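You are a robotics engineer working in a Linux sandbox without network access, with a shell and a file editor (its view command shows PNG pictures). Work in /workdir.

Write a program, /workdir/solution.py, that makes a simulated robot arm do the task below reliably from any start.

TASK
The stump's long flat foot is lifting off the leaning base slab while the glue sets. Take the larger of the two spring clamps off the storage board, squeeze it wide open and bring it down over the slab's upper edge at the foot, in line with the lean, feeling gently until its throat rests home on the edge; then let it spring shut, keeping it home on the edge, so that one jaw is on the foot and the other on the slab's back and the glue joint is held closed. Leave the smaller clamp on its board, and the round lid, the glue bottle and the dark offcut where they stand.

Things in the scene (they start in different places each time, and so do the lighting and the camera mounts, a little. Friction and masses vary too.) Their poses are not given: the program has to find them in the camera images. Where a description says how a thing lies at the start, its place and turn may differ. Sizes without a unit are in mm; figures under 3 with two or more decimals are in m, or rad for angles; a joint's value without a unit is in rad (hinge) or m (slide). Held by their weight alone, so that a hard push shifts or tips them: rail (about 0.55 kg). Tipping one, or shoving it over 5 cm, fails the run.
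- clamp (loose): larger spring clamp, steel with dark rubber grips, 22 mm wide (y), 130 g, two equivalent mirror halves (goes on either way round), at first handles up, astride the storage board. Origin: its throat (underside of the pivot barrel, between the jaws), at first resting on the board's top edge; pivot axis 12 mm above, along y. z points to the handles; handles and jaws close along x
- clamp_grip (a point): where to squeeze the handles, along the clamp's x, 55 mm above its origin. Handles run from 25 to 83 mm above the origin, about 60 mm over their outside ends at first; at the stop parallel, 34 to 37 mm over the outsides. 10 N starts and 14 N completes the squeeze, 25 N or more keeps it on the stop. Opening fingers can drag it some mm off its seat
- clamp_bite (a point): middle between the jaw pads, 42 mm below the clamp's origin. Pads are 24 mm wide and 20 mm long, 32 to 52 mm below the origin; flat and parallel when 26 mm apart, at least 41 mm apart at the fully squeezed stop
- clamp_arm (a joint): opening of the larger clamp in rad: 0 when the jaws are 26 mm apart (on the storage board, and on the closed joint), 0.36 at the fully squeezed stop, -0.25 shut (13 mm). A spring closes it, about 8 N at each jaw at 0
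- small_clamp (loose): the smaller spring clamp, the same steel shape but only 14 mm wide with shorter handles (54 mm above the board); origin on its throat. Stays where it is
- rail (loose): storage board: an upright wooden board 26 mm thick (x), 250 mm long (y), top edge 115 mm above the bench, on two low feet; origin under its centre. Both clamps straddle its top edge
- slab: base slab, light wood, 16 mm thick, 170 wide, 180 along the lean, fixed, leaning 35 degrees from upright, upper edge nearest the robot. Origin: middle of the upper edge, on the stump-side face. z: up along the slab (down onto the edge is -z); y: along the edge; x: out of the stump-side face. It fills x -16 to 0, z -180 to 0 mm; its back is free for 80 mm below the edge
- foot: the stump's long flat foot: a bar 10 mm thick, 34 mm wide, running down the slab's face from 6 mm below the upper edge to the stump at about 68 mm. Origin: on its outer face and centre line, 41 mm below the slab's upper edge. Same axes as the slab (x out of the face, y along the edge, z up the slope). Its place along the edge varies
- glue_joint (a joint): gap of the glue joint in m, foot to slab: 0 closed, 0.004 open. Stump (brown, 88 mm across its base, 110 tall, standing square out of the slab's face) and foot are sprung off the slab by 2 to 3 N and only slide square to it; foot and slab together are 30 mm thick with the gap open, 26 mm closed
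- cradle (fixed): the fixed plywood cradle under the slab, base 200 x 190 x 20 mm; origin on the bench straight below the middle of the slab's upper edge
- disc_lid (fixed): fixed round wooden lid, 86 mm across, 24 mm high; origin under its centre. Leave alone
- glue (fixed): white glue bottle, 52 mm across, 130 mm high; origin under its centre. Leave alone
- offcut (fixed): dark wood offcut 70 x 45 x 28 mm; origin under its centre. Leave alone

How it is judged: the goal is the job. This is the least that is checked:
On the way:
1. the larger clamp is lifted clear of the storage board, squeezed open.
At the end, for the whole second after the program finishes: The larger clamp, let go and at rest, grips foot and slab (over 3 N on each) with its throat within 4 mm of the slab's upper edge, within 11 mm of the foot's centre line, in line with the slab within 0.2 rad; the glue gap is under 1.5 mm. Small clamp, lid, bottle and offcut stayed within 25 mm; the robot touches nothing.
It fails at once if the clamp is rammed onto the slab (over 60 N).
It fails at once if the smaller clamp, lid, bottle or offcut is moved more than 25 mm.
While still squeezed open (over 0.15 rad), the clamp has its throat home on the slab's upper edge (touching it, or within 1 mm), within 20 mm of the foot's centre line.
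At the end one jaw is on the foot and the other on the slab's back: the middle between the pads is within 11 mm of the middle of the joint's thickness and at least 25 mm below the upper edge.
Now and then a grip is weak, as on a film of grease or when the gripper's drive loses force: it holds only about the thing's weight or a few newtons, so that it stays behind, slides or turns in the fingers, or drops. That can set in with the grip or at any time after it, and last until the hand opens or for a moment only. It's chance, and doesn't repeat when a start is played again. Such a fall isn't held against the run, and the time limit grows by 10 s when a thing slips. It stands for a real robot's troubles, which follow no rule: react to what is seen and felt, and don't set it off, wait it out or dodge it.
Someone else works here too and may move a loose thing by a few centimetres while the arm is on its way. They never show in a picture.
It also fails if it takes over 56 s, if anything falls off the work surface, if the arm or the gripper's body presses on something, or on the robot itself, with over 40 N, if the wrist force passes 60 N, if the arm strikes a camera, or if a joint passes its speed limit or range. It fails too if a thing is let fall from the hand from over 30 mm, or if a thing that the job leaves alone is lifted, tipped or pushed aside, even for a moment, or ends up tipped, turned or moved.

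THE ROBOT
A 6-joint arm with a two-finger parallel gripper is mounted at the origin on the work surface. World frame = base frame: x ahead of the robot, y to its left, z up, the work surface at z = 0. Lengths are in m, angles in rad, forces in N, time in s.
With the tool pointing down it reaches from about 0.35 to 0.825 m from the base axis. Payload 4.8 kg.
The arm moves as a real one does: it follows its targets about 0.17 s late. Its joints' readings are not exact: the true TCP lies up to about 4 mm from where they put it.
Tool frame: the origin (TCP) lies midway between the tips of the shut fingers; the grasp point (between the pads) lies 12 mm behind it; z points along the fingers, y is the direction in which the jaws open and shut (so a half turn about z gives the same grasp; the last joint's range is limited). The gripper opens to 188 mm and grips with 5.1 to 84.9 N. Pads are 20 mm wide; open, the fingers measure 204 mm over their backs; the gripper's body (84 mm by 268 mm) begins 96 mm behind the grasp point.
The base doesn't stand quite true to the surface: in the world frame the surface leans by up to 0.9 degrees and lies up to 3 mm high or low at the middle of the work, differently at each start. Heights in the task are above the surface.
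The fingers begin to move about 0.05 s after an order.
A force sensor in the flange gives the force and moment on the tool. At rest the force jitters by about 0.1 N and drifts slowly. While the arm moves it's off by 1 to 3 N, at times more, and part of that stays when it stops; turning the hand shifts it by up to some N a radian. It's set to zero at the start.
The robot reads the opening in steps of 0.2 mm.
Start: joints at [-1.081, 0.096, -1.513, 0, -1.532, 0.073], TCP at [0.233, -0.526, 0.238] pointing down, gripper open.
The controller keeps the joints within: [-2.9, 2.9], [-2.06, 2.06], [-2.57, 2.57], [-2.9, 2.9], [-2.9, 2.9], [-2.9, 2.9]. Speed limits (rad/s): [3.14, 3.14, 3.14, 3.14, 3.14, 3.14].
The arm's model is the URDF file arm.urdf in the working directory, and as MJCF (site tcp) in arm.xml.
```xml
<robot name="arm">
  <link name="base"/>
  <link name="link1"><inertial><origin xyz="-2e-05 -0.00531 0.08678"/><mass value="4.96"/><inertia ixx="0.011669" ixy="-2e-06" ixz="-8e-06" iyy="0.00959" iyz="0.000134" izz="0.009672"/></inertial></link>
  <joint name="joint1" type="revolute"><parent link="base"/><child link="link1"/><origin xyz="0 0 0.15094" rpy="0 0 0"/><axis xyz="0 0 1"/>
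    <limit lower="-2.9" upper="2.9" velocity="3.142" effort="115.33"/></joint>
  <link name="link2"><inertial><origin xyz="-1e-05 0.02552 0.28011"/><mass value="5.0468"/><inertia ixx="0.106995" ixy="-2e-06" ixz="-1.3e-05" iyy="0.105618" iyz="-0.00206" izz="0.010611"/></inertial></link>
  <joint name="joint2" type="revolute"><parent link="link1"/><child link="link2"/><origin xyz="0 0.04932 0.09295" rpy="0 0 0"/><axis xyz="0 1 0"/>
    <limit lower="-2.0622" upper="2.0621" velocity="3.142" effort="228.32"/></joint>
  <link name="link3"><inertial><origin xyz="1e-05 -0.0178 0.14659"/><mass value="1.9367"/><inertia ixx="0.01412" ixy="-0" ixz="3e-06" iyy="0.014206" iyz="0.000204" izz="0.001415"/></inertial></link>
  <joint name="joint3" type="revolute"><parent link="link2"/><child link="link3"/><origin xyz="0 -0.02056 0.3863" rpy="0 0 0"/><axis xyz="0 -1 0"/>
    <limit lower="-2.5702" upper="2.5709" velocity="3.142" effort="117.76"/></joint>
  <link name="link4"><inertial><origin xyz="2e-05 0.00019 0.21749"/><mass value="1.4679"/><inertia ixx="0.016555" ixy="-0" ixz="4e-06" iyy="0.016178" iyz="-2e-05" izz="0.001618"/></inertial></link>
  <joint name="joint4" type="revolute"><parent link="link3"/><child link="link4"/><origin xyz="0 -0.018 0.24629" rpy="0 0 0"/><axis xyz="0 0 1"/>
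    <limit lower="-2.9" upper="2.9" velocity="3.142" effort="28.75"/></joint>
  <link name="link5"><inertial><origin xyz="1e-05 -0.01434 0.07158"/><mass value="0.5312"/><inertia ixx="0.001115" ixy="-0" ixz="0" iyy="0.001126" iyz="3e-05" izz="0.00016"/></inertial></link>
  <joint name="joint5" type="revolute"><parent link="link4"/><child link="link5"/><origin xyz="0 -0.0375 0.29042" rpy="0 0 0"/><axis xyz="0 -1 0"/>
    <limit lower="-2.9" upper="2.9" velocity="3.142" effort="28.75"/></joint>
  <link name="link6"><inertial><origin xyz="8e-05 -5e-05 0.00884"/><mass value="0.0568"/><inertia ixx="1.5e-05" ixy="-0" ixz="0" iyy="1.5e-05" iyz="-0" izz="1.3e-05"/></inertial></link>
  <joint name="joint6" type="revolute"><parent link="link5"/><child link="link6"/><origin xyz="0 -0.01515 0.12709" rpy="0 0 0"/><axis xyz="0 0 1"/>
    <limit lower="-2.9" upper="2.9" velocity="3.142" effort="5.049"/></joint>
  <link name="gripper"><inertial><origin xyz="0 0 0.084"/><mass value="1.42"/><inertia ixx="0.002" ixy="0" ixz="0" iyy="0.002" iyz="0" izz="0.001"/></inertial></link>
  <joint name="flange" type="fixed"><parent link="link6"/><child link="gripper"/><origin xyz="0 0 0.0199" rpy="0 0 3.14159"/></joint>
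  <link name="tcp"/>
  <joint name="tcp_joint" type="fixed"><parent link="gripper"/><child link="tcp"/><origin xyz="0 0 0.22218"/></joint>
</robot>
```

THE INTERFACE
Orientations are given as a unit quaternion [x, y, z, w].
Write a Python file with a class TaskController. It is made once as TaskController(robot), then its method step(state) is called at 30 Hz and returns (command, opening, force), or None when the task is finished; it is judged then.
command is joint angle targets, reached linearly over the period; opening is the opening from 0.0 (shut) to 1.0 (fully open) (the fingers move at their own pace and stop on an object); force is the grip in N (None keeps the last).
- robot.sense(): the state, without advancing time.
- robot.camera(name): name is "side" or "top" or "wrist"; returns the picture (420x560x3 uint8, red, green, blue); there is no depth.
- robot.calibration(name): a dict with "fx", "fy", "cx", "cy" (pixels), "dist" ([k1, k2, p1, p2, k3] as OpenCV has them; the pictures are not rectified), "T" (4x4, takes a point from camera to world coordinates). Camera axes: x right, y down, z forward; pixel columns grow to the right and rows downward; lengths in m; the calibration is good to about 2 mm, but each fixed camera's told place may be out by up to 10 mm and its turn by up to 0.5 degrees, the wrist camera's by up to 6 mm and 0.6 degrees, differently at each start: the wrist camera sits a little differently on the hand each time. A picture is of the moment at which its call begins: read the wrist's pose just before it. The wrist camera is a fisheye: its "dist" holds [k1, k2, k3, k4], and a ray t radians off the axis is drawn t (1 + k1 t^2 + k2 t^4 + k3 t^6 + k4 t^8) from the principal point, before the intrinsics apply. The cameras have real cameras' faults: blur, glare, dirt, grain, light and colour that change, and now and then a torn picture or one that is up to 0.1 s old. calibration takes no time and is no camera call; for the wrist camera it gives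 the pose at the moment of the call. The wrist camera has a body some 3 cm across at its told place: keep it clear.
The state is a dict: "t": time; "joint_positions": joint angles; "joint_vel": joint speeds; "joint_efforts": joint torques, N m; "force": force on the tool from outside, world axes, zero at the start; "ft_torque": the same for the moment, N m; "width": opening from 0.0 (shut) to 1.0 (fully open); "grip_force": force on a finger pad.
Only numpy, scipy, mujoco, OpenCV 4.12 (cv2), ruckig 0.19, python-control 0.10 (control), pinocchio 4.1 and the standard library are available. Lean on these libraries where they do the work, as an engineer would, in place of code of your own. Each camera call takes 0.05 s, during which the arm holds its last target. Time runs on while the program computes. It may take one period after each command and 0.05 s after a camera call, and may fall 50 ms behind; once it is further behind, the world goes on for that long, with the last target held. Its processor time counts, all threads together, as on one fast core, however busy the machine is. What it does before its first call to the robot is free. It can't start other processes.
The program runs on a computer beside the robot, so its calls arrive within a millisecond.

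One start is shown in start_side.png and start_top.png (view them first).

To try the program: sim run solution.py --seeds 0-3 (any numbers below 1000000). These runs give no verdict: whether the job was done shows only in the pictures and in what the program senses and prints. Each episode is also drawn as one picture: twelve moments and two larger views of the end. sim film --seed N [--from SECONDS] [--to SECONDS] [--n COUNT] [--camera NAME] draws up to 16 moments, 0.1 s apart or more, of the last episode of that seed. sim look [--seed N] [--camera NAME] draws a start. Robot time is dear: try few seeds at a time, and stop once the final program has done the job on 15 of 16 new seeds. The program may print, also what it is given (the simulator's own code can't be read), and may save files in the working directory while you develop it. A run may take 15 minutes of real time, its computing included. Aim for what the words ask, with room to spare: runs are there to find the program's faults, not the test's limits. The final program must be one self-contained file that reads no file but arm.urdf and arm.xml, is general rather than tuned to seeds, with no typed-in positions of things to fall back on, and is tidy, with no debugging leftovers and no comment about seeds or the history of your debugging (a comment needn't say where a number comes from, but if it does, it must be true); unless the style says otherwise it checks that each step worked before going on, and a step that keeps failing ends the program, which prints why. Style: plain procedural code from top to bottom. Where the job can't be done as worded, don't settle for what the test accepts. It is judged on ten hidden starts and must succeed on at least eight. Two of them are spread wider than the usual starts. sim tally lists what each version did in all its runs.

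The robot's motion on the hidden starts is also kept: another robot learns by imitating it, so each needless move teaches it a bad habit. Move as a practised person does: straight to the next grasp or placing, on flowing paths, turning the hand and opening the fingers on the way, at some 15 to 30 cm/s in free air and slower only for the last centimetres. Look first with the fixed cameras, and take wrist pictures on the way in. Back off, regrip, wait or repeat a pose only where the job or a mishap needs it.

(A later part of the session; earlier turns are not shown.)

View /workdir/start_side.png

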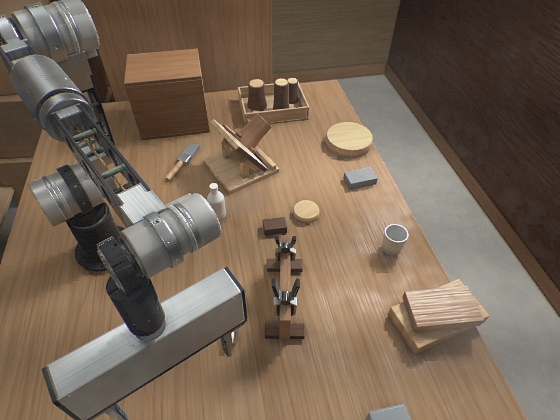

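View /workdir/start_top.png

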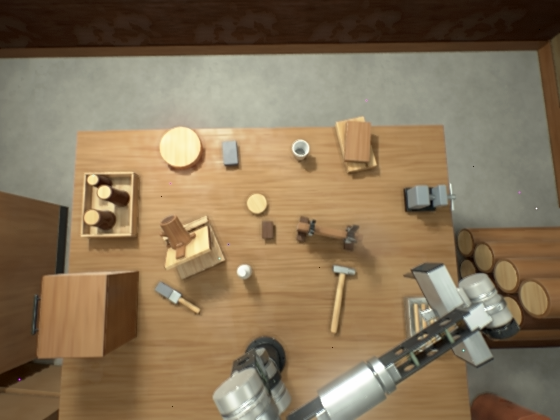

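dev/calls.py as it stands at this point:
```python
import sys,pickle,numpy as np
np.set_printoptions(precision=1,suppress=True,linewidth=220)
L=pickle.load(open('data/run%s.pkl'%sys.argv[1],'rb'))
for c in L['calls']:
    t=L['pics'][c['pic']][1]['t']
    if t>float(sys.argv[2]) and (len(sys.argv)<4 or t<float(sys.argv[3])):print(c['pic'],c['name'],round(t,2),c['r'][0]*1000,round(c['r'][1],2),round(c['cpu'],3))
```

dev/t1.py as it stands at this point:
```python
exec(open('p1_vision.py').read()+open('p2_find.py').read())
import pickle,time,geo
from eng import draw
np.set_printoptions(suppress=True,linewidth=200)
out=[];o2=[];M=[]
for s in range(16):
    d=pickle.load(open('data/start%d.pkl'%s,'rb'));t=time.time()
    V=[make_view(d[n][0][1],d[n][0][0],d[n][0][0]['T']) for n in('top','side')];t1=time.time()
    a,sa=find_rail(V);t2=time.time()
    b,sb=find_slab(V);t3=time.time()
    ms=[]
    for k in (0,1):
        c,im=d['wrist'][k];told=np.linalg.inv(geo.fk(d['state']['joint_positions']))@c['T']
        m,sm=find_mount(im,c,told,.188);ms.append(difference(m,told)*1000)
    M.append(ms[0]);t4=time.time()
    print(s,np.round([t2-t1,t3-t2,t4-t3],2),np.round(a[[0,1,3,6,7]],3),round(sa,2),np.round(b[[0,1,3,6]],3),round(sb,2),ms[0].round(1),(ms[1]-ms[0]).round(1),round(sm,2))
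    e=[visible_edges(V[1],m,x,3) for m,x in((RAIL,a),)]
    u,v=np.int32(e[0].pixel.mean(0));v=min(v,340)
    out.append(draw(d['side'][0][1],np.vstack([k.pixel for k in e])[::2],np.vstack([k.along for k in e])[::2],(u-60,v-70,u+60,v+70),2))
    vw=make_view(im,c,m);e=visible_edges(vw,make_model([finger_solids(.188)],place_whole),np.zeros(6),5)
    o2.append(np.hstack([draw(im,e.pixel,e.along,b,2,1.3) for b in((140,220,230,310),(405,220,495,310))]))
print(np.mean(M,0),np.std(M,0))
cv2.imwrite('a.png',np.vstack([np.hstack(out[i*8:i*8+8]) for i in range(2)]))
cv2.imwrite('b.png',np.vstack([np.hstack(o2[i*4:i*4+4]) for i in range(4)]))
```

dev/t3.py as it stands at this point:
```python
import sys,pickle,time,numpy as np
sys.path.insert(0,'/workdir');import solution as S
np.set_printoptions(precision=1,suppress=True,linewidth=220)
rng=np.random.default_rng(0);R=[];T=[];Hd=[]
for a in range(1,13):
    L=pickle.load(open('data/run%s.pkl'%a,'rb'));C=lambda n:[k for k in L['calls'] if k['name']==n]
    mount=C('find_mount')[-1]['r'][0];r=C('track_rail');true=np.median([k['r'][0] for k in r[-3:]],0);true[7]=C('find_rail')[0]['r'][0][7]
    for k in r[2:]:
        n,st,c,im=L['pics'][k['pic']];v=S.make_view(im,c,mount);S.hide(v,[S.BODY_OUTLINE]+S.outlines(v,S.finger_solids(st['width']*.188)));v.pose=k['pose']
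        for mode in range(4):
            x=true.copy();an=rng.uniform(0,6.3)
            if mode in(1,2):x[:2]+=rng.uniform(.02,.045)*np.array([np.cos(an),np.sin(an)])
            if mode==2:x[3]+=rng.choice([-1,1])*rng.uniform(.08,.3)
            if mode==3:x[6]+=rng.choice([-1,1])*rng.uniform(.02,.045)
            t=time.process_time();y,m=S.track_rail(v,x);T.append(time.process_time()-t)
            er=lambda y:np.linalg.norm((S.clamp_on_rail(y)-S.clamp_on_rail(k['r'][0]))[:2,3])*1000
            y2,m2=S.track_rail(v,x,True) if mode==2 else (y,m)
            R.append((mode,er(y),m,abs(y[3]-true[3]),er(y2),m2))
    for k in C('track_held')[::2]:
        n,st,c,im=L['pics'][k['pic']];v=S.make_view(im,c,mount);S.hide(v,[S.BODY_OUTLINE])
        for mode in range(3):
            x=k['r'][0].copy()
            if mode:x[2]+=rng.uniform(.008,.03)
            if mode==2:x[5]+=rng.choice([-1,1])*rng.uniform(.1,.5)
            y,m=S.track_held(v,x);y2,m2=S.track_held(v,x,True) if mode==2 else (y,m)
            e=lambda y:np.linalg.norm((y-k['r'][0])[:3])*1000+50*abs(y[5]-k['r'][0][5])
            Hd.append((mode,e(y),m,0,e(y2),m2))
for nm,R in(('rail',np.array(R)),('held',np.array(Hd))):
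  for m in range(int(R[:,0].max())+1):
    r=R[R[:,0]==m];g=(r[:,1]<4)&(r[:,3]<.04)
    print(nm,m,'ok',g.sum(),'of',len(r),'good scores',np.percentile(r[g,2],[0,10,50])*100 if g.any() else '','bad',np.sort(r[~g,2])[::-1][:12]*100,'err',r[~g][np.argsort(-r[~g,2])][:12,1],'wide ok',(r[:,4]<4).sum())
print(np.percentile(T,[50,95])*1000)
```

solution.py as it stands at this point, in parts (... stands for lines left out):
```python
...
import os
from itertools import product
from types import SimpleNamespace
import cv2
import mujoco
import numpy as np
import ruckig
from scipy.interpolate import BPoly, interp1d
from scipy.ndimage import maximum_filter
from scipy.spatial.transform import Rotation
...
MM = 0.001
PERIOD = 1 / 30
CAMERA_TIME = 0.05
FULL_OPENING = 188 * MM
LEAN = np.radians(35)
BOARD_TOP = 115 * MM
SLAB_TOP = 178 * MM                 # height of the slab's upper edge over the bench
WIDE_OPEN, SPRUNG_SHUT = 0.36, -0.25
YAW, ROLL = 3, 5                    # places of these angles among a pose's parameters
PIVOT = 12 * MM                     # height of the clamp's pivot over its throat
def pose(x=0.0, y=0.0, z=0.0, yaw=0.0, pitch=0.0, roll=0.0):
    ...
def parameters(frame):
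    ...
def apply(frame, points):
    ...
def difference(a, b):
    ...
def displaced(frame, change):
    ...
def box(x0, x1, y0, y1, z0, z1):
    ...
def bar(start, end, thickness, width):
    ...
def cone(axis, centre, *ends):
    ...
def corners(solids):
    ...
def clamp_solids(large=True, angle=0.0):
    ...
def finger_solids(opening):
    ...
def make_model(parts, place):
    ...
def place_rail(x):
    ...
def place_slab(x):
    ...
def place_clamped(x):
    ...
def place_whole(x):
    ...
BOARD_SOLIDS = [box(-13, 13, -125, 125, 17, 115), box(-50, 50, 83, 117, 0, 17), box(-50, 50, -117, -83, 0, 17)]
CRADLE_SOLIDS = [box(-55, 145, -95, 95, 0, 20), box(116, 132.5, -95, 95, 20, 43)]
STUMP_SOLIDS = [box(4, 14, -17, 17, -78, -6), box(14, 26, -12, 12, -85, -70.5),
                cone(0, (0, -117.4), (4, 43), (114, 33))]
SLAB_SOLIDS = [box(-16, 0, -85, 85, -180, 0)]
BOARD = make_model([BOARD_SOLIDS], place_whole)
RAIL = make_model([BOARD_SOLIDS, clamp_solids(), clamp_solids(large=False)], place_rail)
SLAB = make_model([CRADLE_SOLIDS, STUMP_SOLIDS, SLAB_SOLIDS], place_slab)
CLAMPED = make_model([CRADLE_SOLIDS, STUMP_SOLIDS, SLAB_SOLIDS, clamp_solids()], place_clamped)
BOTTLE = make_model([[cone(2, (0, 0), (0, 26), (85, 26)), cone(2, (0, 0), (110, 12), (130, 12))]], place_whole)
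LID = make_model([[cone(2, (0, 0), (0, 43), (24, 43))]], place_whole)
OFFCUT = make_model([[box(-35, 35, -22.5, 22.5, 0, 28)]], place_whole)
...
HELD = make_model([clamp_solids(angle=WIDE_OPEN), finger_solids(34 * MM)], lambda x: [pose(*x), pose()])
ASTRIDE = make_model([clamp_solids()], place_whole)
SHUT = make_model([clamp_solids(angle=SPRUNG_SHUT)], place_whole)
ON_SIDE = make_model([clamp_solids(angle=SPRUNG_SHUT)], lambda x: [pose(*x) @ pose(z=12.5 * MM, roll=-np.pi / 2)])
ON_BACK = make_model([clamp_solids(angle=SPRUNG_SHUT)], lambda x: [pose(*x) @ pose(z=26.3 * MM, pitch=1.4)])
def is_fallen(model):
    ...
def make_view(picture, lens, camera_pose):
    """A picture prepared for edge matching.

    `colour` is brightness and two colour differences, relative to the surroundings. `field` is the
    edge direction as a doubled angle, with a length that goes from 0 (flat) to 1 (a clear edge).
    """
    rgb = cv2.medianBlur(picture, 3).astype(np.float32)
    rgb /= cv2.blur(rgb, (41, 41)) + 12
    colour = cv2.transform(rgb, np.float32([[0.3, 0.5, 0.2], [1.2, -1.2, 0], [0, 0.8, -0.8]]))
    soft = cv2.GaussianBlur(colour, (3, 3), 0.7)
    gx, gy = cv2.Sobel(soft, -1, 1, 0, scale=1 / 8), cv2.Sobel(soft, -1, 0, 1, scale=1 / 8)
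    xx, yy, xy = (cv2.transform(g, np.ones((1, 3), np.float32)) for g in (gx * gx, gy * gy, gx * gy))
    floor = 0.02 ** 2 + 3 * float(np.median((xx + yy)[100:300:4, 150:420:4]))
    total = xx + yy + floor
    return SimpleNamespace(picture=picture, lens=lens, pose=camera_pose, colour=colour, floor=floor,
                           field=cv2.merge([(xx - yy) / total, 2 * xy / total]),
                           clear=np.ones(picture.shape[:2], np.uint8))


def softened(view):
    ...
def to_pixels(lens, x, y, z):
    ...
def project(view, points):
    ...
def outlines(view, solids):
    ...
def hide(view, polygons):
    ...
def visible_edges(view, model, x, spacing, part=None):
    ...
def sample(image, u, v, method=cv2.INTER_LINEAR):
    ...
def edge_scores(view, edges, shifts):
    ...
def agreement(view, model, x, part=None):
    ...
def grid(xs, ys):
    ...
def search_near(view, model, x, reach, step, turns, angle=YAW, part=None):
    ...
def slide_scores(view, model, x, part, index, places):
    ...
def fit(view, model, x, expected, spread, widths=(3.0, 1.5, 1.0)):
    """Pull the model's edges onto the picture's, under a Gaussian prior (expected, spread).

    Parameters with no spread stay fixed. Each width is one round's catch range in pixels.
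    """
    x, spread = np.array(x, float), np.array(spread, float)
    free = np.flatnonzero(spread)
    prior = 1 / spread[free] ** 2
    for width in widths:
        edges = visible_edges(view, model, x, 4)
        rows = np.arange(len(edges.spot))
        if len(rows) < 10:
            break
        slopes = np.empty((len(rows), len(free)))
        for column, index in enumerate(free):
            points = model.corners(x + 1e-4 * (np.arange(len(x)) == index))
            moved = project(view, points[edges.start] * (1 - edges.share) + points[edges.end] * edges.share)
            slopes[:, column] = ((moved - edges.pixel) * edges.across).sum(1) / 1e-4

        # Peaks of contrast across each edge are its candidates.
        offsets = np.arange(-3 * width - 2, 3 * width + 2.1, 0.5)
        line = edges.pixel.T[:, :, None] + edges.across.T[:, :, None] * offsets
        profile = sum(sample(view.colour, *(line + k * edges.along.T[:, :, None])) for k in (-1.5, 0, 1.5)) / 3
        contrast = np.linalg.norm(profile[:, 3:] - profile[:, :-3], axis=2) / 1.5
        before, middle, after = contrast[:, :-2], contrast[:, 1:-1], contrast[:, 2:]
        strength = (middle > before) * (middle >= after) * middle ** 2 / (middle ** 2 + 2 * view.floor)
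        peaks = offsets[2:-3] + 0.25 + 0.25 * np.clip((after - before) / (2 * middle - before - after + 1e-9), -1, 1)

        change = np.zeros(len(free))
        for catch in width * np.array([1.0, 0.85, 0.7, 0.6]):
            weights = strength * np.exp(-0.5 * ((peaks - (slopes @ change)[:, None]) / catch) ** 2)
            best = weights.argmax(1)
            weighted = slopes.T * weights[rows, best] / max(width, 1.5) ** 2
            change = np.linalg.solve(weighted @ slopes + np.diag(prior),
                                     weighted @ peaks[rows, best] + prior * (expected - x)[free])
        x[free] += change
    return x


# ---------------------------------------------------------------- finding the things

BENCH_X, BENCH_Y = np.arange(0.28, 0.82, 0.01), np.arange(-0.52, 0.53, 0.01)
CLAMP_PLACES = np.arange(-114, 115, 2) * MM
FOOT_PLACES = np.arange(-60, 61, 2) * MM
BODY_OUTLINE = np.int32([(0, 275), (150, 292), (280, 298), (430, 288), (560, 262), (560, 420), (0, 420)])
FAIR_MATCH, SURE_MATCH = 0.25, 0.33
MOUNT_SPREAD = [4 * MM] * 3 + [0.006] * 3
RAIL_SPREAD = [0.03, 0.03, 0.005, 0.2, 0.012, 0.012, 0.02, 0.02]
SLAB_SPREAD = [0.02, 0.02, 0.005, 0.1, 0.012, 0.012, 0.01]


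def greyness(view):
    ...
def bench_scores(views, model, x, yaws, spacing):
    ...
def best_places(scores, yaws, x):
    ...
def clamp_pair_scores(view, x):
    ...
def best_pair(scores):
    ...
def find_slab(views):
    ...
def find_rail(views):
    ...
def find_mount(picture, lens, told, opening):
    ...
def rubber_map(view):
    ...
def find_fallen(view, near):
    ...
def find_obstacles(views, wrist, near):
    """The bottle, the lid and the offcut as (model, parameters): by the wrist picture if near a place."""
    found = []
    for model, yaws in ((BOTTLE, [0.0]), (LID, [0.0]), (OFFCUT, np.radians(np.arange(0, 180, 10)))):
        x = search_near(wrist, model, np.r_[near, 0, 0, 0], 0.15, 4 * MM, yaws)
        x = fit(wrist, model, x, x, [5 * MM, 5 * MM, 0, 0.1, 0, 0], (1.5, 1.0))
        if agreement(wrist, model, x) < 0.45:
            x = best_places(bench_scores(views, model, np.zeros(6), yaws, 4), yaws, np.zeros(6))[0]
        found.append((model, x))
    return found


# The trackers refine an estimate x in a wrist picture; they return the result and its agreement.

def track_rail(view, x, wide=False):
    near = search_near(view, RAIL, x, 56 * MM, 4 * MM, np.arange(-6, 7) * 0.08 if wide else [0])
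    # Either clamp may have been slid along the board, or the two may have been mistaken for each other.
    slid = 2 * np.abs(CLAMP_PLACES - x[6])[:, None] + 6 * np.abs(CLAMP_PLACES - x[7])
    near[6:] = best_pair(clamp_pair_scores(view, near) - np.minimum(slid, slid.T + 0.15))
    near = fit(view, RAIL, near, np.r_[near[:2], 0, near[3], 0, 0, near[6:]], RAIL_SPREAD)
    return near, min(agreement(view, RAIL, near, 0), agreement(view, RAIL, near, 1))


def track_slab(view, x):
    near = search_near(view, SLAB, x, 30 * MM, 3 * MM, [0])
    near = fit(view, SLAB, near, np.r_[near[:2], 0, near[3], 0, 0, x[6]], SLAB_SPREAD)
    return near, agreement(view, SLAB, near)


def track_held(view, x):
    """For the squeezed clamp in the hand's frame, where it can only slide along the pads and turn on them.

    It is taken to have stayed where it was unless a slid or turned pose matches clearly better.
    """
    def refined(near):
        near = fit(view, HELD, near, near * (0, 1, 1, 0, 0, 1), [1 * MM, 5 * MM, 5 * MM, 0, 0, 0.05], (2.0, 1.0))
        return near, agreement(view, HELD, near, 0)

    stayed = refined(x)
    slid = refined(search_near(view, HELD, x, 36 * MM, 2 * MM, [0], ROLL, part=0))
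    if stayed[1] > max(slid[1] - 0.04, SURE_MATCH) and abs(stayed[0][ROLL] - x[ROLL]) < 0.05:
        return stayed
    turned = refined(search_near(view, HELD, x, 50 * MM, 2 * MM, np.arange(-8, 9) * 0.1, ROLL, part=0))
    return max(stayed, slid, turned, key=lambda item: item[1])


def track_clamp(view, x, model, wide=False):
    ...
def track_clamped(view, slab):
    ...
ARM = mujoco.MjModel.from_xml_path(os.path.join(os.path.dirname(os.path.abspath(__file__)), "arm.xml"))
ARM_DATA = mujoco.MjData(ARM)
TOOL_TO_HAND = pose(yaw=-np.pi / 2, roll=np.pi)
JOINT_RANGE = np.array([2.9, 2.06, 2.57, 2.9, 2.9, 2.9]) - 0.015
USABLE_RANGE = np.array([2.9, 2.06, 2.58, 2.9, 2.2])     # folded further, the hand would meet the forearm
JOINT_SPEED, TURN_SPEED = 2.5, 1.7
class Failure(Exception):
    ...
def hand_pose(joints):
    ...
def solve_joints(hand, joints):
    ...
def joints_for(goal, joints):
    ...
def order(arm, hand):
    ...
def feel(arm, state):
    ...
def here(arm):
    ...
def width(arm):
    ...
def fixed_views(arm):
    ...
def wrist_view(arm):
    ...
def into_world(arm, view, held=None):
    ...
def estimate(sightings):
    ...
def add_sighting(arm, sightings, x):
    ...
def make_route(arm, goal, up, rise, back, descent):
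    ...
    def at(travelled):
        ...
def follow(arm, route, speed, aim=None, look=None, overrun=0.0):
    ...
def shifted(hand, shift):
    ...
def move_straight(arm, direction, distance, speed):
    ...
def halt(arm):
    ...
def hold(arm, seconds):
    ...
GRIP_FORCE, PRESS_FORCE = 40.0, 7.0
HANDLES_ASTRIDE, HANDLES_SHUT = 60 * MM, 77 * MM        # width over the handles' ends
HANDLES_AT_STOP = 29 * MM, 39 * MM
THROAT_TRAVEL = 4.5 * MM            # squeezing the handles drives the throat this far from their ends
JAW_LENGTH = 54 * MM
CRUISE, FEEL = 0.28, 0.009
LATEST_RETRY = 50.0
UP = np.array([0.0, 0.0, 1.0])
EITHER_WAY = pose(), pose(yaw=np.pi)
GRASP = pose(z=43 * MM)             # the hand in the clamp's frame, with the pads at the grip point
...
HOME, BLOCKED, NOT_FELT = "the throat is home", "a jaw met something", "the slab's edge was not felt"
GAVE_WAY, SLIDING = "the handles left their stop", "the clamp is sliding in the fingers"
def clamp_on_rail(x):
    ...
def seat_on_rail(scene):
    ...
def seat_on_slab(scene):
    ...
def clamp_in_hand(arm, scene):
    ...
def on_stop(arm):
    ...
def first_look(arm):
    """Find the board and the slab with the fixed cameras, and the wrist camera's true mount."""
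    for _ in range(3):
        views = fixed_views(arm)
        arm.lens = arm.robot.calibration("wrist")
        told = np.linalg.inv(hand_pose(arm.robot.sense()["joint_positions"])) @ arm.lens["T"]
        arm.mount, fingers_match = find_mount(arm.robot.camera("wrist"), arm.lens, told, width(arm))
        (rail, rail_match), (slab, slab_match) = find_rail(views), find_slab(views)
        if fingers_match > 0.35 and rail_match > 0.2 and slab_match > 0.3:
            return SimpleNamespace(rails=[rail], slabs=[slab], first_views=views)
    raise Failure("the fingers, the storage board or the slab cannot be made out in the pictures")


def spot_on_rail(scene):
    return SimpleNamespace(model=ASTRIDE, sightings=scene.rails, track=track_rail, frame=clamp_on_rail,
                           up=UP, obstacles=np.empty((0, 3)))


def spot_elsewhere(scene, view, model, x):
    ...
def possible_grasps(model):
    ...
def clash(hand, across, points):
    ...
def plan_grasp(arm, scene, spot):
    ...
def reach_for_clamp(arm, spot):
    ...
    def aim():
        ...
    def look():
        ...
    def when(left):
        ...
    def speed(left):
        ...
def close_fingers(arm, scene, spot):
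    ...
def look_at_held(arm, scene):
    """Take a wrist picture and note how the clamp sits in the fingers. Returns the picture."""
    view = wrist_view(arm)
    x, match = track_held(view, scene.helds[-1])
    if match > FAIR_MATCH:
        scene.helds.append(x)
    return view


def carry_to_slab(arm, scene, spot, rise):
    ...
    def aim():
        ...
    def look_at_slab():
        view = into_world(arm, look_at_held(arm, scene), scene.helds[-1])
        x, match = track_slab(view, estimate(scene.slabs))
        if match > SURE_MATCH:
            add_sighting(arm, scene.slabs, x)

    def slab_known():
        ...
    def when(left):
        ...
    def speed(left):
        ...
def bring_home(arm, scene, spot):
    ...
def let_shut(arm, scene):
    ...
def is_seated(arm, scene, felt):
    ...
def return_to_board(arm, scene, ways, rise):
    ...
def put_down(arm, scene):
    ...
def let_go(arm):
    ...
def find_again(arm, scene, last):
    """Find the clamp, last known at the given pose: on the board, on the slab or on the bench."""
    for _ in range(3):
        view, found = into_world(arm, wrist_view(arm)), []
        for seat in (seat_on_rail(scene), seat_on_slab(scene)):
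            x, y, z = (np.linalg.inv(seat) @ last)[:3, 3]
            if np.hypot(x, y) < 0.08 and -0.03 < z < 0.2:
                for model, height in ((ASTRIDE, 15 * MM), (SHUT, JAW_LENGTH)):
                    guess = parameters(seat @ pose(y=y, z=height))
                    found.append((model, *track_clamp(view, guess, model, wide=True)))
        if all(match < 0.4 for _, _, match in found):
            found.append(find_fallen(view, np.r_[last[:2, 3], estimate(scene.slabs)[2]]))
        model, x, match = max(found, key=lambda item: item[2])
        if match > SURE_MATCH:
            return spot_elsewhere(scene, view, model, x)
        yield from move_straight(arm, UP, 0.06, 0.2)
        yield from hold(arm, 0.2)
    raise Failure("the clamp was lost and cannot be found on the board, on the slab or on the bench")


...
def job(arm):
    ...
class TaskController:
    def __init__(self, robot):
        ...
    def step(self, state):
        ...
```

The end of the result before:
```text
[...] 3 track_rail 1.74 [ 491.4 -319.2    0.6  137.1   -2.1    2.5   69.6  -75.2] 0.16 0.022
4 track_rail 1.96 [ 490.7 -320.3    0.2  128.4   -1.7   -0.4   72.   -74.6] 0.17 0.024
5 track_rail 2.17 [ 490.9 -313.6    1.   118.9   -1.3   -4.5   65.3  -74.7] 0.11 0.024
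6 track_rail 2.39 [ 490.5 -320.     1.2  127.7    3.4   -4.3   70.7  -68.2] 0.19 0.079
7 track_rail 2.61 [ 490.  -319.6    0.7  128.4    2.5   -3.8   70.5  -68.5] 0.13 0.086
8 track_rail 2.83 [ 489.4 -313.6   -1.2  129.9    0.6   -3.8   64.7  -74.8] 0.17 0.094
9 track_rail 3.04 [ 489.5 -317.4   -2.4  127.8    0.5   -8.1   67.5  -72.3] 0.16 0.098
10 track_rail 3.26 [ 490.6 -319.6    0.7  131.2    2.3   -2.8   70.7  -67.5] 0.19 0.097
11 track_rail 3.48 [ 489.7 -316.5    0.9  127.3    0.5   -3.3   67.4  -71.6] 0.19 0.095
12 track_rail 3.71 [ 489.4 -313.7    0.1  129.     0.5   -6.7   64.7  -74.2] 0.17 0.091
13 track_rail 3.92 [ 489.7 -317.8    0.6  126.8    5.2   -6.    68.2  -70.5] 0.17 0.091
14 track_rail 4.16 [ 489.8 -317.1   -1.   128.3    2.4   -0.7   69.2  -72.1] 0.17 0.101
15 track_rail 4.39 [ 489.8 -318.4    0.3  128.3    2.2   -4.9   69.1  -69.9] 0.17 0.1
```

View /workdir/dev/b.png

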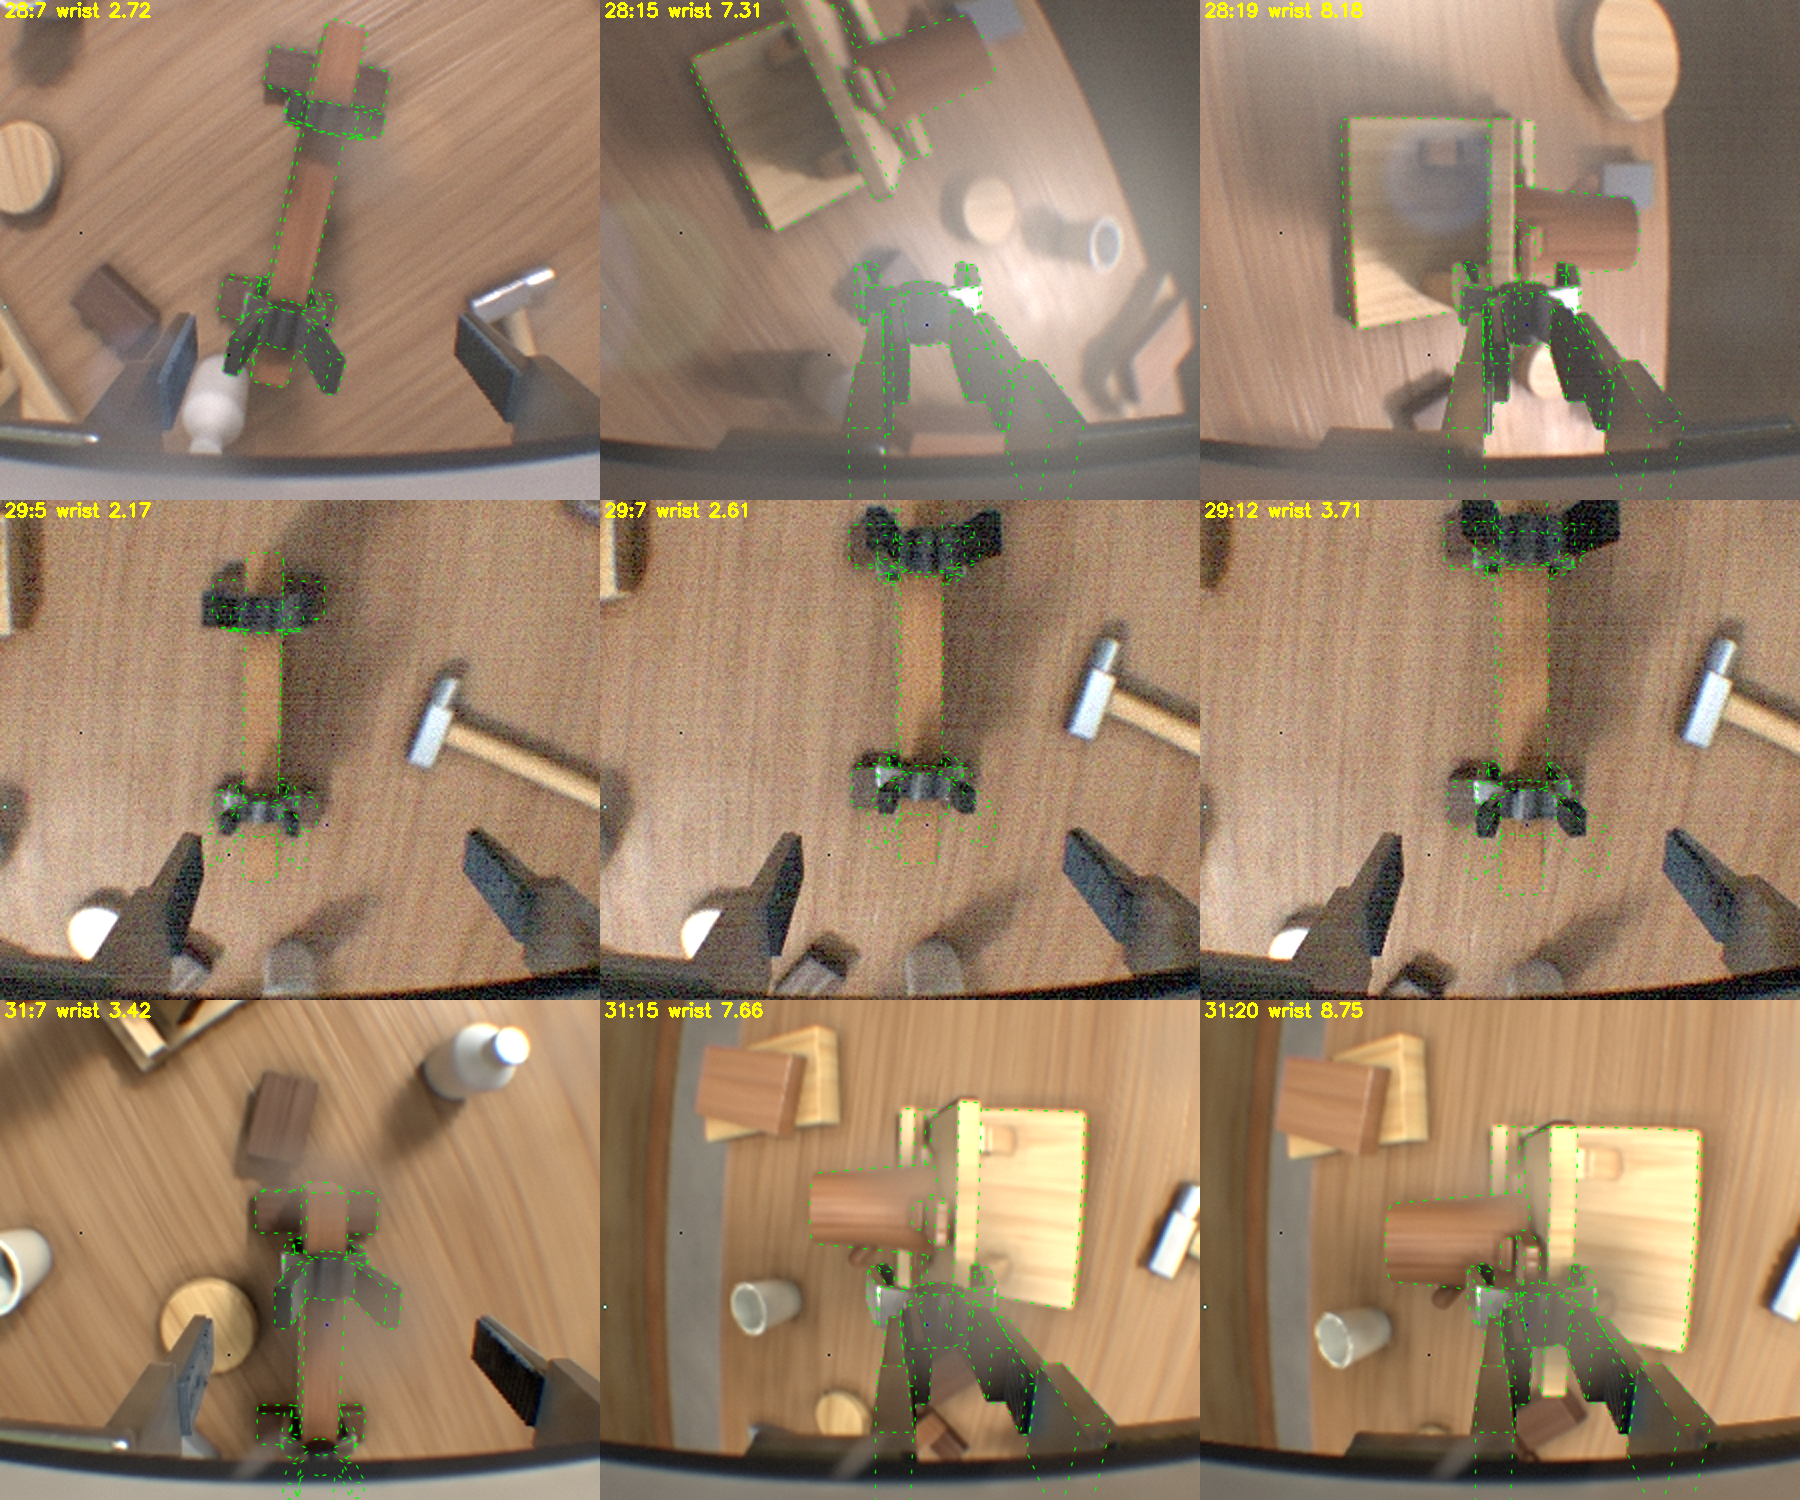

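```bash
cd /workdir/dev; export OMP_NUM_THREADS=1; cat > t6.py <<'E'
import sys,pickle,numpy as np,cv2
sys.path.insert(0,'/workdir');import solution as S
from types import SimpleNamespace
np.set_printoptions(precision=0,suppress=True,linewidth=250)
def mk(picture,lens,T,cs,base,k,ad):
    rgb=cv2.medianBlur(picture,3).astype(np.float32);rgb/=cv2.blur(rgb,(41,41))+12
    colour=cv2.transform(rgb,np.float32([[0.3,0.5,0.2],[1.2,-1.2,0],[0,0.8,-0.8]]))
    if cs: colour[:,:,1:]=cv2.GaussianBlur(colour[:,:,1:],(0,0),cs)
    for sg in (.7,1.3):
        soft=cv2.GaussianBlur(colour,(3,3) if sg<1 else (7,7),sg)
        gx,gy=cv2.Sobel(soft,-1,1,0,scale=1/8),cv2.Sobel(soft,-1,0,1,scale=1/8)
        xx,yy,xy=(cv2.transform(g,np.ones((1,3),np.float32)) for g in (gx*gx,gy*gy,gx*gy))
        med=float(np.median((xx+yy)[100:300:4,150:420:4]))
        if med**.5<ad:break
    floor=base**2+k*med;total=xx+yy+floor
    return SimpleNamespace(lens=lens,pose=T,colour=colour,floor=floor,field=cv2.merge([(xx-yy)/total,2*xy/total]),clear=np.ones(picture.shape[:2],np.uint8),med=med)
D=[];seeds=[1,2,3,5,6,7,8,9,10,11,24,25,26,27,28,29,30,31]
for a in seeds:
    L=pickle.load(open('data/run%s.pkl'%a,'rb'));C=lambda n:[k for k in L['calls'] if k['name']==n]
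    r=C('track_rail')[3:7];fr=C('find_rail')[0]['r'][0];rr=[]
    for k in r:
        x=k['r'][0].copy();x[7]=fr[7]
        if a==29:x[6:]=fr[6:]
        rr.append((L['pics'][k['pic']],k['pose'],x))
    D.append((rr,[(L['pics'][k['pic']],k['pose'],k['r'][0]) for k in C('track_held')[-4:]]))
print(seeds)
for opt in [(0,.02,3,9),(1.5,.02,3,9),(1.5,.012,2,9),(1.5,.012,1.2,9),(1.5,.008,1.5,9),(1.5,.012,1.5,.018)]:
    R=[]
    for rr,hh in D:
        o=[]
        for (n,st,c,im),T,x in rr:
            v=mk(im,c,T,*opt);S.hide(v,[S.BODY_OUTLINE]);x=S.fit(v,S.RAIL,x,x,S.RAIL_SPREAD,(1.5,1))
            g=S.grid(*[np.arange(-.05,.051,.003)]*2);g=g[np.linalg.norm(g,axis=1)>.008]
            sc=[S.edge_scores(v,S.visible_edges(v,S.RAIL,x,4,p),np.vstack([np.zeros(3),g])) for p in (0,1)]
            o.append((sc[0][0],sc[1][0],(sc[0]+sc[1])[1:].max()/2,v.med**.5*10))
        h=[S.agreement(mk(im,c,T,*opt),S.HELD,x,0) for (n,st,c,im),T,x in hh]
        R.append(np.r_[np.mean(o,0),np.mean(h) if h else 0])
    print(opt)
    for nm,r in zip(('board','clamp','wrong','noise','held '),np.array(R).T*100):print('  ',nm,r)
E
python3 t6.py
```

```text
[1, 2, 3, 5, 6, 7, 8, 9, 10, 11, 24, 25, 26, 27, 28, 29, 30, 31]
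(0, 0.02, 3, 9)
   board [57. 55. 46. 50. 39. 41. 43. 54. 55. 45. 62. 40. 56. 44. 47. 22. 41. 45.]
   clamp [49. 42. 48. 42. 36. 46. 52. 34. 47. 43. 42. 45. 43. 51. 34. 26. 37. 34.]
   wrong [25. 23. 23. 23. 19. 17. 19. 26. 25. 20. 25. 17. 26. 22. 19. 12. 17. 18.]
   noise [17. 12. 16. 19. 19. 16. 15. 12. 15. 15. 15. 16. 10. 16. 14. 27. 20. 16.]
   held  [47. 44. 54. 52. 47. 48. 53. 42. 51. 53. 38. 60. 44. 41. 41.  0. 46. 29.]
(1.5, 0.02, 3, 9)
   board [57. 54. 43. 50. 42. 40. 43. 55. 54. 44. 61. 39. 55. 42. 47. 26. 43. 45.]
   clamp [47. 40. 47. 40. 37. 44. 50. 34. 46. 42. 40. 42. 41. 50. 33. 29. 37. 31.]
   wrong [25. 23. 22. 23. 20. 17. 19. 26. 25. 19. 25. 16. 26. 21. 19. 14. 17. 18.]
   noise [15. 12. 15. 18. 15. 16. 14. 11. 14. 14. 14. 14.  9. 15. 13. 19. 16. 15.]
   held  [47. 42. 53. 52. 48. 47. 53. 41. 50. 52. 37. 59. 44. 39. 41.  0. 47. 27.]
(1.5, 0.012, 2, 9)
   board [61. 61. 49. 54. 47. 45. 48. 59. 59. 50. 65. 44. 61. 47. 55. 30. 49. 50.]
   clamp [49. 44. 48. 42. 39. 46. 53. 37. 49. 46. 43. 45. 45. 53. 36. 27. 39. 35.]
   wrong [27. 26. 25. 25. 22. 18. 21. 28. 28. 21. 26. 18. 28. 23. 21. 16. 20. 20.]
   noise [15. 12. 15. 18. 15. 16. 14. 11. 14. 14. 14. 14.  9. 15. 13. 19. 16. 15.]
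   held  [50. 46. 55. 55. 51. 50. 56. 46. 52. 55. 40. 61. 48. 43. 44.  0. 50. 30.]
(1.5, 0.012, 1.2, 9)
   board [63. 63. 52. 57. 49. 47. 50. 61. 61. 52. 67. 46. 62. 49. 58. 33. 52. 53.]
   clamp [51. 46. 49. 43. 41. 48. 54. 38. 50. 47. 44. 46. 46. 54. 38. 27. 40. 37.]
   wrong [28. 27. 26. 26. 23. 19. 22. 28. 29. 22. 27. 19. 29. 24. 23. 18. 21. 21.]
   noise [15. 12. 15. 18. 15. 16. 14. 11. 14. 14. 14. 14.  9. 15. 13. 19. 16. 15.]
   held  [52. 48. 57. 56. 53. 52. 57. 48. 53. 56. 41. 62. 50. 44. 45.  0. 52. 32.]
(1.5, 0.008, 1.5, 9)
   board [63. 64. 52. 56. 49. 47. 51. 61. 61. 53. 67. 47. 63. 49. 59. 33. 52. 54.]
   clamp [51. 47. 49. 43. 41. 48. 54. 38. 50. 48. 44. 46. 47. 54. 38. 27. 40. 38.]
   wrong [28. 27. 26. 26. 23. 19. 22. 29. 29. 22. 27. 19. 29. 24. 23. 18. 21. 21.]
   noise [15. 12. 15. 18. 15. 16. 14. 11. 14. 14. 14. 14.  9. 15. 13. 19. 16. 15.]
   held  [52. 48. 57. 56. 53. 52. 57. 48. 53. 56. 41. 62. 51. 44. 45.  0. 52. 32.]
(1.5, 0.012, 1.5, 0.018)
   board [62. 62. 51. 54. 48. 46. 49. 60. 60. 52. 67. 45. 61. 48. 56. 33. 50. 52.]
   clamp [50. 45. 49. 42. 40. 47. 54. 37. 49. 47. 44. 46. 45. 53. 37. 27. 40. 37.]
   wrong [28. 27. 26. 25. 23. 19. 22. 28. 29. 22. 27. 19. 28. 24. 22. 19. 20. 21.]
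   noise [15. 12. 15. 17. 15. 16. 14. 11. 14. 14. 14. 14.  9. 15. 13. 15. 16. 15.]
   held  [51. 47. 50. 50. 51. 51. 57. 47. 48. 49. 38. 62. 49. 44. 45.  0. 48. 32.]
```

```bash
cd /workdir/dev; export OMP_NUM_THREADS=1; python3 - <<'E'
s=open('p1_vision.py').read()
s=s.replace('''    soft = cv2.GaussianBlur(colour, (3, 3), 0.7)
''','''    colour[:, :, 1:] = cv2.GaussianBlur(colour[:, :, 1:], (7, 7), 1.5)      # grain is worst in the colours
    soft = cv2.GaussianBlur(colour, (3, 3), 0.7)
''')
s=s.replace('''    floor = 0.02 ** 2 + 3 * float(np.median((xx + yy)[100:300:4, 150:420:4]))
    total = xx + yy + floor
''','''    texture = float(np.median((xx + yy)[100:300:4, 150:420:4]))
    total = xx + yy + 0.012 ** 2 + 1.2 * texture
''').replace("colour=colour, floor=floor,","colour=colour, texture=texture,")
s=s.replace("middle ** 2 / (middle ** 2 + 2 * view.floor)","middle ** 2 / (middle ** 2 + faint)")
s=s.replace("    prior = 1 / spread[free] ** 2\n","    prior, faint = 1 / spread[free] ** 2, 0.028 ** 2 + 6 * view.texture\n")
open('p1_vision.py','w').write(s)
s=open('p2_find.py').read()
s=s.replace("FAIR_MATCH, SURE_MATCH = 0.25, 0.33","FAIR_MATCH, SURE_MATCH = 0.2, 0.4       # agreements: a dirty or grainy picture gives about 0.3, a clean one 0.5")
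a=s.index('def track_rail');b=s.index('def track_slab')
s=s[:a]+'''def track_rail(view, x, wide=False):
    """For the board and its clamps. A match that does not stand out from those around it counts as none."""
    near = search_near(view, RAIL, x, 56 * MM, 4 * MM, np.arange(-6, 7) * 0.08 if wide else [0])

    # Either clamp may have been slid along the board, or the two may have been mistaken for each other.
    pairs = []
    for places, doubt in ((x[6:], 0.0), (x[:5:-1], 0.12)):
        slid = 2 * np.abs(CLAMP_PLACES - places[0])[:, None] + 6 * np.abs(CLAMP_PLACES - places[1])
        pairs.append(clamp_pair_scores(view, np.r_[near[:6], places]) - slid - doubt)
    near[6:] = best_pair(np.maximum(*pairs))
    near = fit(view, RAIL, near, np.r_[near[:2], 0, near[3], 0, 0, near[6:]], RAIL_SPREAD)

    shifts = grid(*[np.arange(-8, 9) * 4 * MM] * 2)
    scores = np.mean([edge_scores(view, visible_edges(view, RAIL, near, 4, part), shifts) for part in (0, 1)], 0)
    match, rival = scores[len(shifts) // 2], scores[np.linalg.norm(shifts, axis=1) > 9 * MM].max()
    return near, match * (match > 1.35 * rival)


'''+s[b:]
s=s.replace("def track_held(view, x):","def track_held(view, x, usual):").replace("matches clearly better.\n","matches clearly better;\n    turns are searched only if the agreement has fallen well below the usual one.\n")
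s=s.replace('''    if stayed[1] > max(slid[1] - 0.04, SURE_MATCH) and abs(stayed[0][ROLL] - x[ROLL]) < 0.05:
        return stayed
    turned = refined(search_near(view, HELD, x, 50 * MM, 2 * MM, np.arange(-8, 9) * 0.1, ROLL, part=0))
    return max(stayed, slid, turned, key=lambda item: item[1])
''','''    if stayed[1] > max(slid[1] - 0.04, 0.72 * usual) and abs(stayed[0][ROLL] - x[ROLL]) < 0.05:
        return stayed
    turned = refined(search_near(view, HELD, x, 50 * MM, 2 * MM, np.arange(-8, 9) * 0.1, ROLL, part=0))
    return max(stayed, slid, turned, key=lambda item: item[1] + 0.04 * (item is stayed))
''')
s=s.replace("agreement(wrist, model, x) < 0.45","agreement(wrist, model, x) < 0.5")
open('p2_find.py','w').write(s)
s=open('p4_job.py').read()
s=s.replace('''    x, match = track_held(view, scene.helds[-1])
    if match > FAIR_MATCH:
        scene.helds.append(x)
''','''    x, match = track_held(view, scene.helds[-1], scene.held_match)
    if match > FAIR_MATCH:
        scene.helds.append(x)
        scene.held_match = match
''').replace("slabs=[slab], first_views=views)","slabs=[slab], held_match=0.3, first_views=views)")
s=s.replace("        if match > SURE_MATCH:\n            add_sighting(arm, scene.slabs","        if match > 0.28:\n            add_sighting(arm, scene.slabs")
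s=s.replace("all(match < 0.4 for","all(match < SURE_MATCH for").replace("        if match > SURE_MATCH:\n            return spot_else","        if match > 0.28:\n            return spot_else")
s=s.replace("fingers_match > 0.35 and rail_match > 0.2 and slab_match > 0.3","min(fingers_match, rail_match, slab_match) > FAIR_MATCH")
s=s.replace("0.28:\n","GOOD_MATCH:\n")
open('p4_job.py','w').write(s)
s=open('p2_find.py').read()
s=s.replace("FAIR_MATCH, SURE_MATCH = 0.2, 0.4       # agreements: a dirty or grainy picture gives about 0.3, a clean one 0.5","FAIR_MATCH, GOOD_MATCH, SURE_MATCH = 0.2, 0.28, 0.4     # a right match gives 0.3 (grain, dirt) to 0.7")
open('p2_find.py','w').write(s)
s=open('t3.py').read()
s=s.replace("for a in range(1,13):","for a in [1,2,3,5,6,7,8,9,10,11,24,25,26,27,28,29,30,31]:").replace("true[7]=C('find_rail')[0]['r'][0][7]","fr=C('find_rail')[0]['r'][0];true[7]=fr[7]\n    if a==29:true[6]=fr[6]\n    r=r[:9]").replace("for k in r[2:]:","for k in r[2:7]:")
s=s.replace("r=C('track_rail');true","r=C('track_rail');true").replace("for mode in range(4):","for mode in range(5):").replace("            t=time.process_time();y,m","            if mode==4:x[6:]=true[:5:-1]\n            t=time.process_time();y,m").replace("S.clamp_on_rail(k['r'][0])","S.clamp_on_rail(np.r_[k['r'][0][:6],true[6:]])")
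s=s.replace("C('track_held')[::2]","C('track_held')[-6::2]").replace("y,m=S.track_held(v,x);y2,m2=S.track_held(v,x,True) if mode==2 else (y,m)","y,m=y2,m2=S.track_held(v,x,k['r'][1])").replace("r[:,1]<4","r[:,1]<6")
open('t3.py','w').write(s)
s=open('t1.py').read()
s=s.replace("exec(open('p1_vision.py').read()+open('p2_find.py').read())","exec(open('p1_vision.py').read()+open('p2_find.py').read())").replace("told=np.linalg.inv(geo.fk(d['state']['joint_positions']))","told=np.linalg.inv(geo.fk(d['state']['joint_positions'])@pose(yaw=-np.pi/2,roll=np.pi))").replace(",(ms[1]-ms[0]).round(1)","")
open('t1.py','w').write(s)
E
cat p1_vision.py p2_find.py p3_arm.py p4_job.py > ../solution.py; python3 t3.py; python3 t1.py
```

```text
rail 0 ok 83 of 84 good scores [36.6 43.2 50.1] bad [49.2] err [37.1] wide ok 81
rail 1 ok 83 of 84 good scores [36.5 43.2 50.1] bad [49.1] err [37.] wide ok 81
rail 2 ok 3 of 84 good scores [46.2 46.5 47.8] bad [49.2 38.4 31.2 30.3 27.2 27.  26.2 25.8 24.9 24.3 23.9 23.1] err [37.   0.4  0.6  1.4  4.1  5.3  0.7  6.8  6.6  1.2  4.8  3.6] wide ok 80
rail 3 ok 81 of 84 good scores [ 0. 39. 48.] bad [49.2  0.   0. ] err [ 37.1  21.2 172.9] wide ok 79
rail 4 ok 80 of 84 good scores [35.9 43.6 50.2] bad [49.1 35.  32.9  0. ] err [ 37.1 147.  136.1 147. ] wide ok 78
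held 0 ok 51 of 51 good scores [32.8 42.2 53.5] bad [] err [] wide ok 51
held 1 ok 48 of 51 good scores [32.6 42.9 53.6] bad [51.1 46.6 29.5] err [6.7 7.  7. ] wide ok 48
held 2 ok 46 of 51 good scores [32.  41.7 53.2] bad [39.6 38.  37.4 36.4 35. ] err [23.2 22.2 13.1 24.1 28.3] wide ok 46
[29.  34.6]
0 [0.24 0.2  0.08] [ 0.643 -0.284 -0.081  0.064 -0.07 ] 0.47 [ 0.45   0.178 -0.151  0.015] 0.63 [ 3.2 -2.6 -1.4 -4.1  2.9 -5.5] 0.75
1 [0.22 0.21 0.07] [ 0.567  0.305 -0.239 -0.074  0.065] 0.38 [ 0.584 -0.287  0.413  0.012] 0.61 [-2.6 -1.6 -0.5 -4.5  2.3 -4.6] 0.74
2 [0.23 0.21 0.07] [ 0.641 -0.107 -0.24  -0.068  0.056] 0.52 [ 0.44   0.221 -0.095  0.003] 0.57 [ 2.2 -3.9  1.6 -3.1 -3.8  3.9] 0.69
3 [0.22 0.22 0.08] [ 0.413  0.226 -0.244  0.063 -0.06 ] 0.32 [ 0.474 -0.195  0.208 -0.005] 0.6 [ 1.5  1.  -2.  -4.5  1.3 -3.2] 0.69
4 [0.22 0.23 0.07] [ 0.592 -0.328 -0.013 -0.071  0.074] 0.43 [ 0.561  0.281 -0.107  0.02 ] 0.61 [ 1.5  1.6  6.1 -3.8  1.4 -5.6] 0.69
5 [0.28 0.24 0.08] [ 0.629  0.198 -0.052  0.072 -0.061] 0.42 [ 0.469 -0.114  0.021  0.006] 0.62 [ 2.8  4.4  2.7 -0.5 -1.5  2.8] 0.63
6 [0.27 0.25 0.08] [ 0.618 -0.123  0.391 -0.054  0.069] 0.41 [ 0.446  0.14   0.076 -0.023] 0.59 [ 3.2  0.1 -2.5 -4.3  0.5 -3.4] 0.69
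7 [0.24 0.22 0.06] [ 0.552  0.13  -0.046  0.059 -0.062] 0.45 [ 0.469 -0.264 -0.013 -0.01 ] 0.66 [ 0.1  0.7 -1.  -6.4  1.5 -5.3] 0.69
8 [0.28 0.21 0.07] [ 0.546 -0.226 -0.045  0.071 -0.059] 0.41 [ 0.414  0.256  0.314 -0.012] 0.64 [-0.5 -1.  -0.  -3.8 -2.6  4.6] 0.75
9 [0.24 0.21 0.08] [ 0.471  0.259  0.587 -0.071  0.072] 0.34 [ 0.619 -0.238  0.317 -0.001] 0.59 [ 3.5  0.2 -1.5  0.3 -1.8 -1.8] 0.67
10 [0.24 0.21 0.06] [ 0.465 -0.165  0.692 -0.075  0.069] 0.47 [ 0.546  0.254 -0.063  0.015] 0.66 [-2.4 -2.9  3.4 -3.1  3.5 -5.2] 0.75
11 [0.27 0.24 0.08] [ 0.475 -0.126 -0.524 -0.054  0.049] 0.42 [ 0.38   0.287 -0.127 -0.007] 0.61 [ 2.8 -4.   3.3 -5.2 -4.3  0.5] 0.78
12 [0.22 0.22 0.07] [ 0.45   0.176  0.011  0.057 -0.053] 0.4 [ 0.446 -0.3   -0.036 -0.023] 0.62 [ 1.   2.2 -2.7 -2.6  1.6  0.5] 0.7
13 [0.25 0.22 0.09] [ 0.499  0.243 -0.178  0.069 -0.059] 0.43 [ 0.418 -0.155 -0.001 -0.011] 0.61 [ 4.3  0.  -2.9  1.  -4.1  1.4] 0.7
14 [0.28 0.22 0.08] [ 0.529  0.088 -0.242  0.056 -0.051] 0.41 [ 0.458 -0.312  0.371  0.009] 0.61 [ 2.8 -2.2 -0.3 -1.3  0.4 -0.6] 0.65
15 [0.26 0.23 0.07] [ 0.549 -0.278  0.124 -0.063  0.044] 0.42 [ 0.517  0.315 -0.122  0.014] 0.61 [-3.7  1.6 -2.5 -7.3  2.7 -0. ] 0.71
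[ 1.23443452 -0.41110224 -0.00696573 -3.32500967  0.00055338 -1.33456718] [2.32870136 2.27879805 2.58086488 2.20705503 2.54899999 3.35502512]
```

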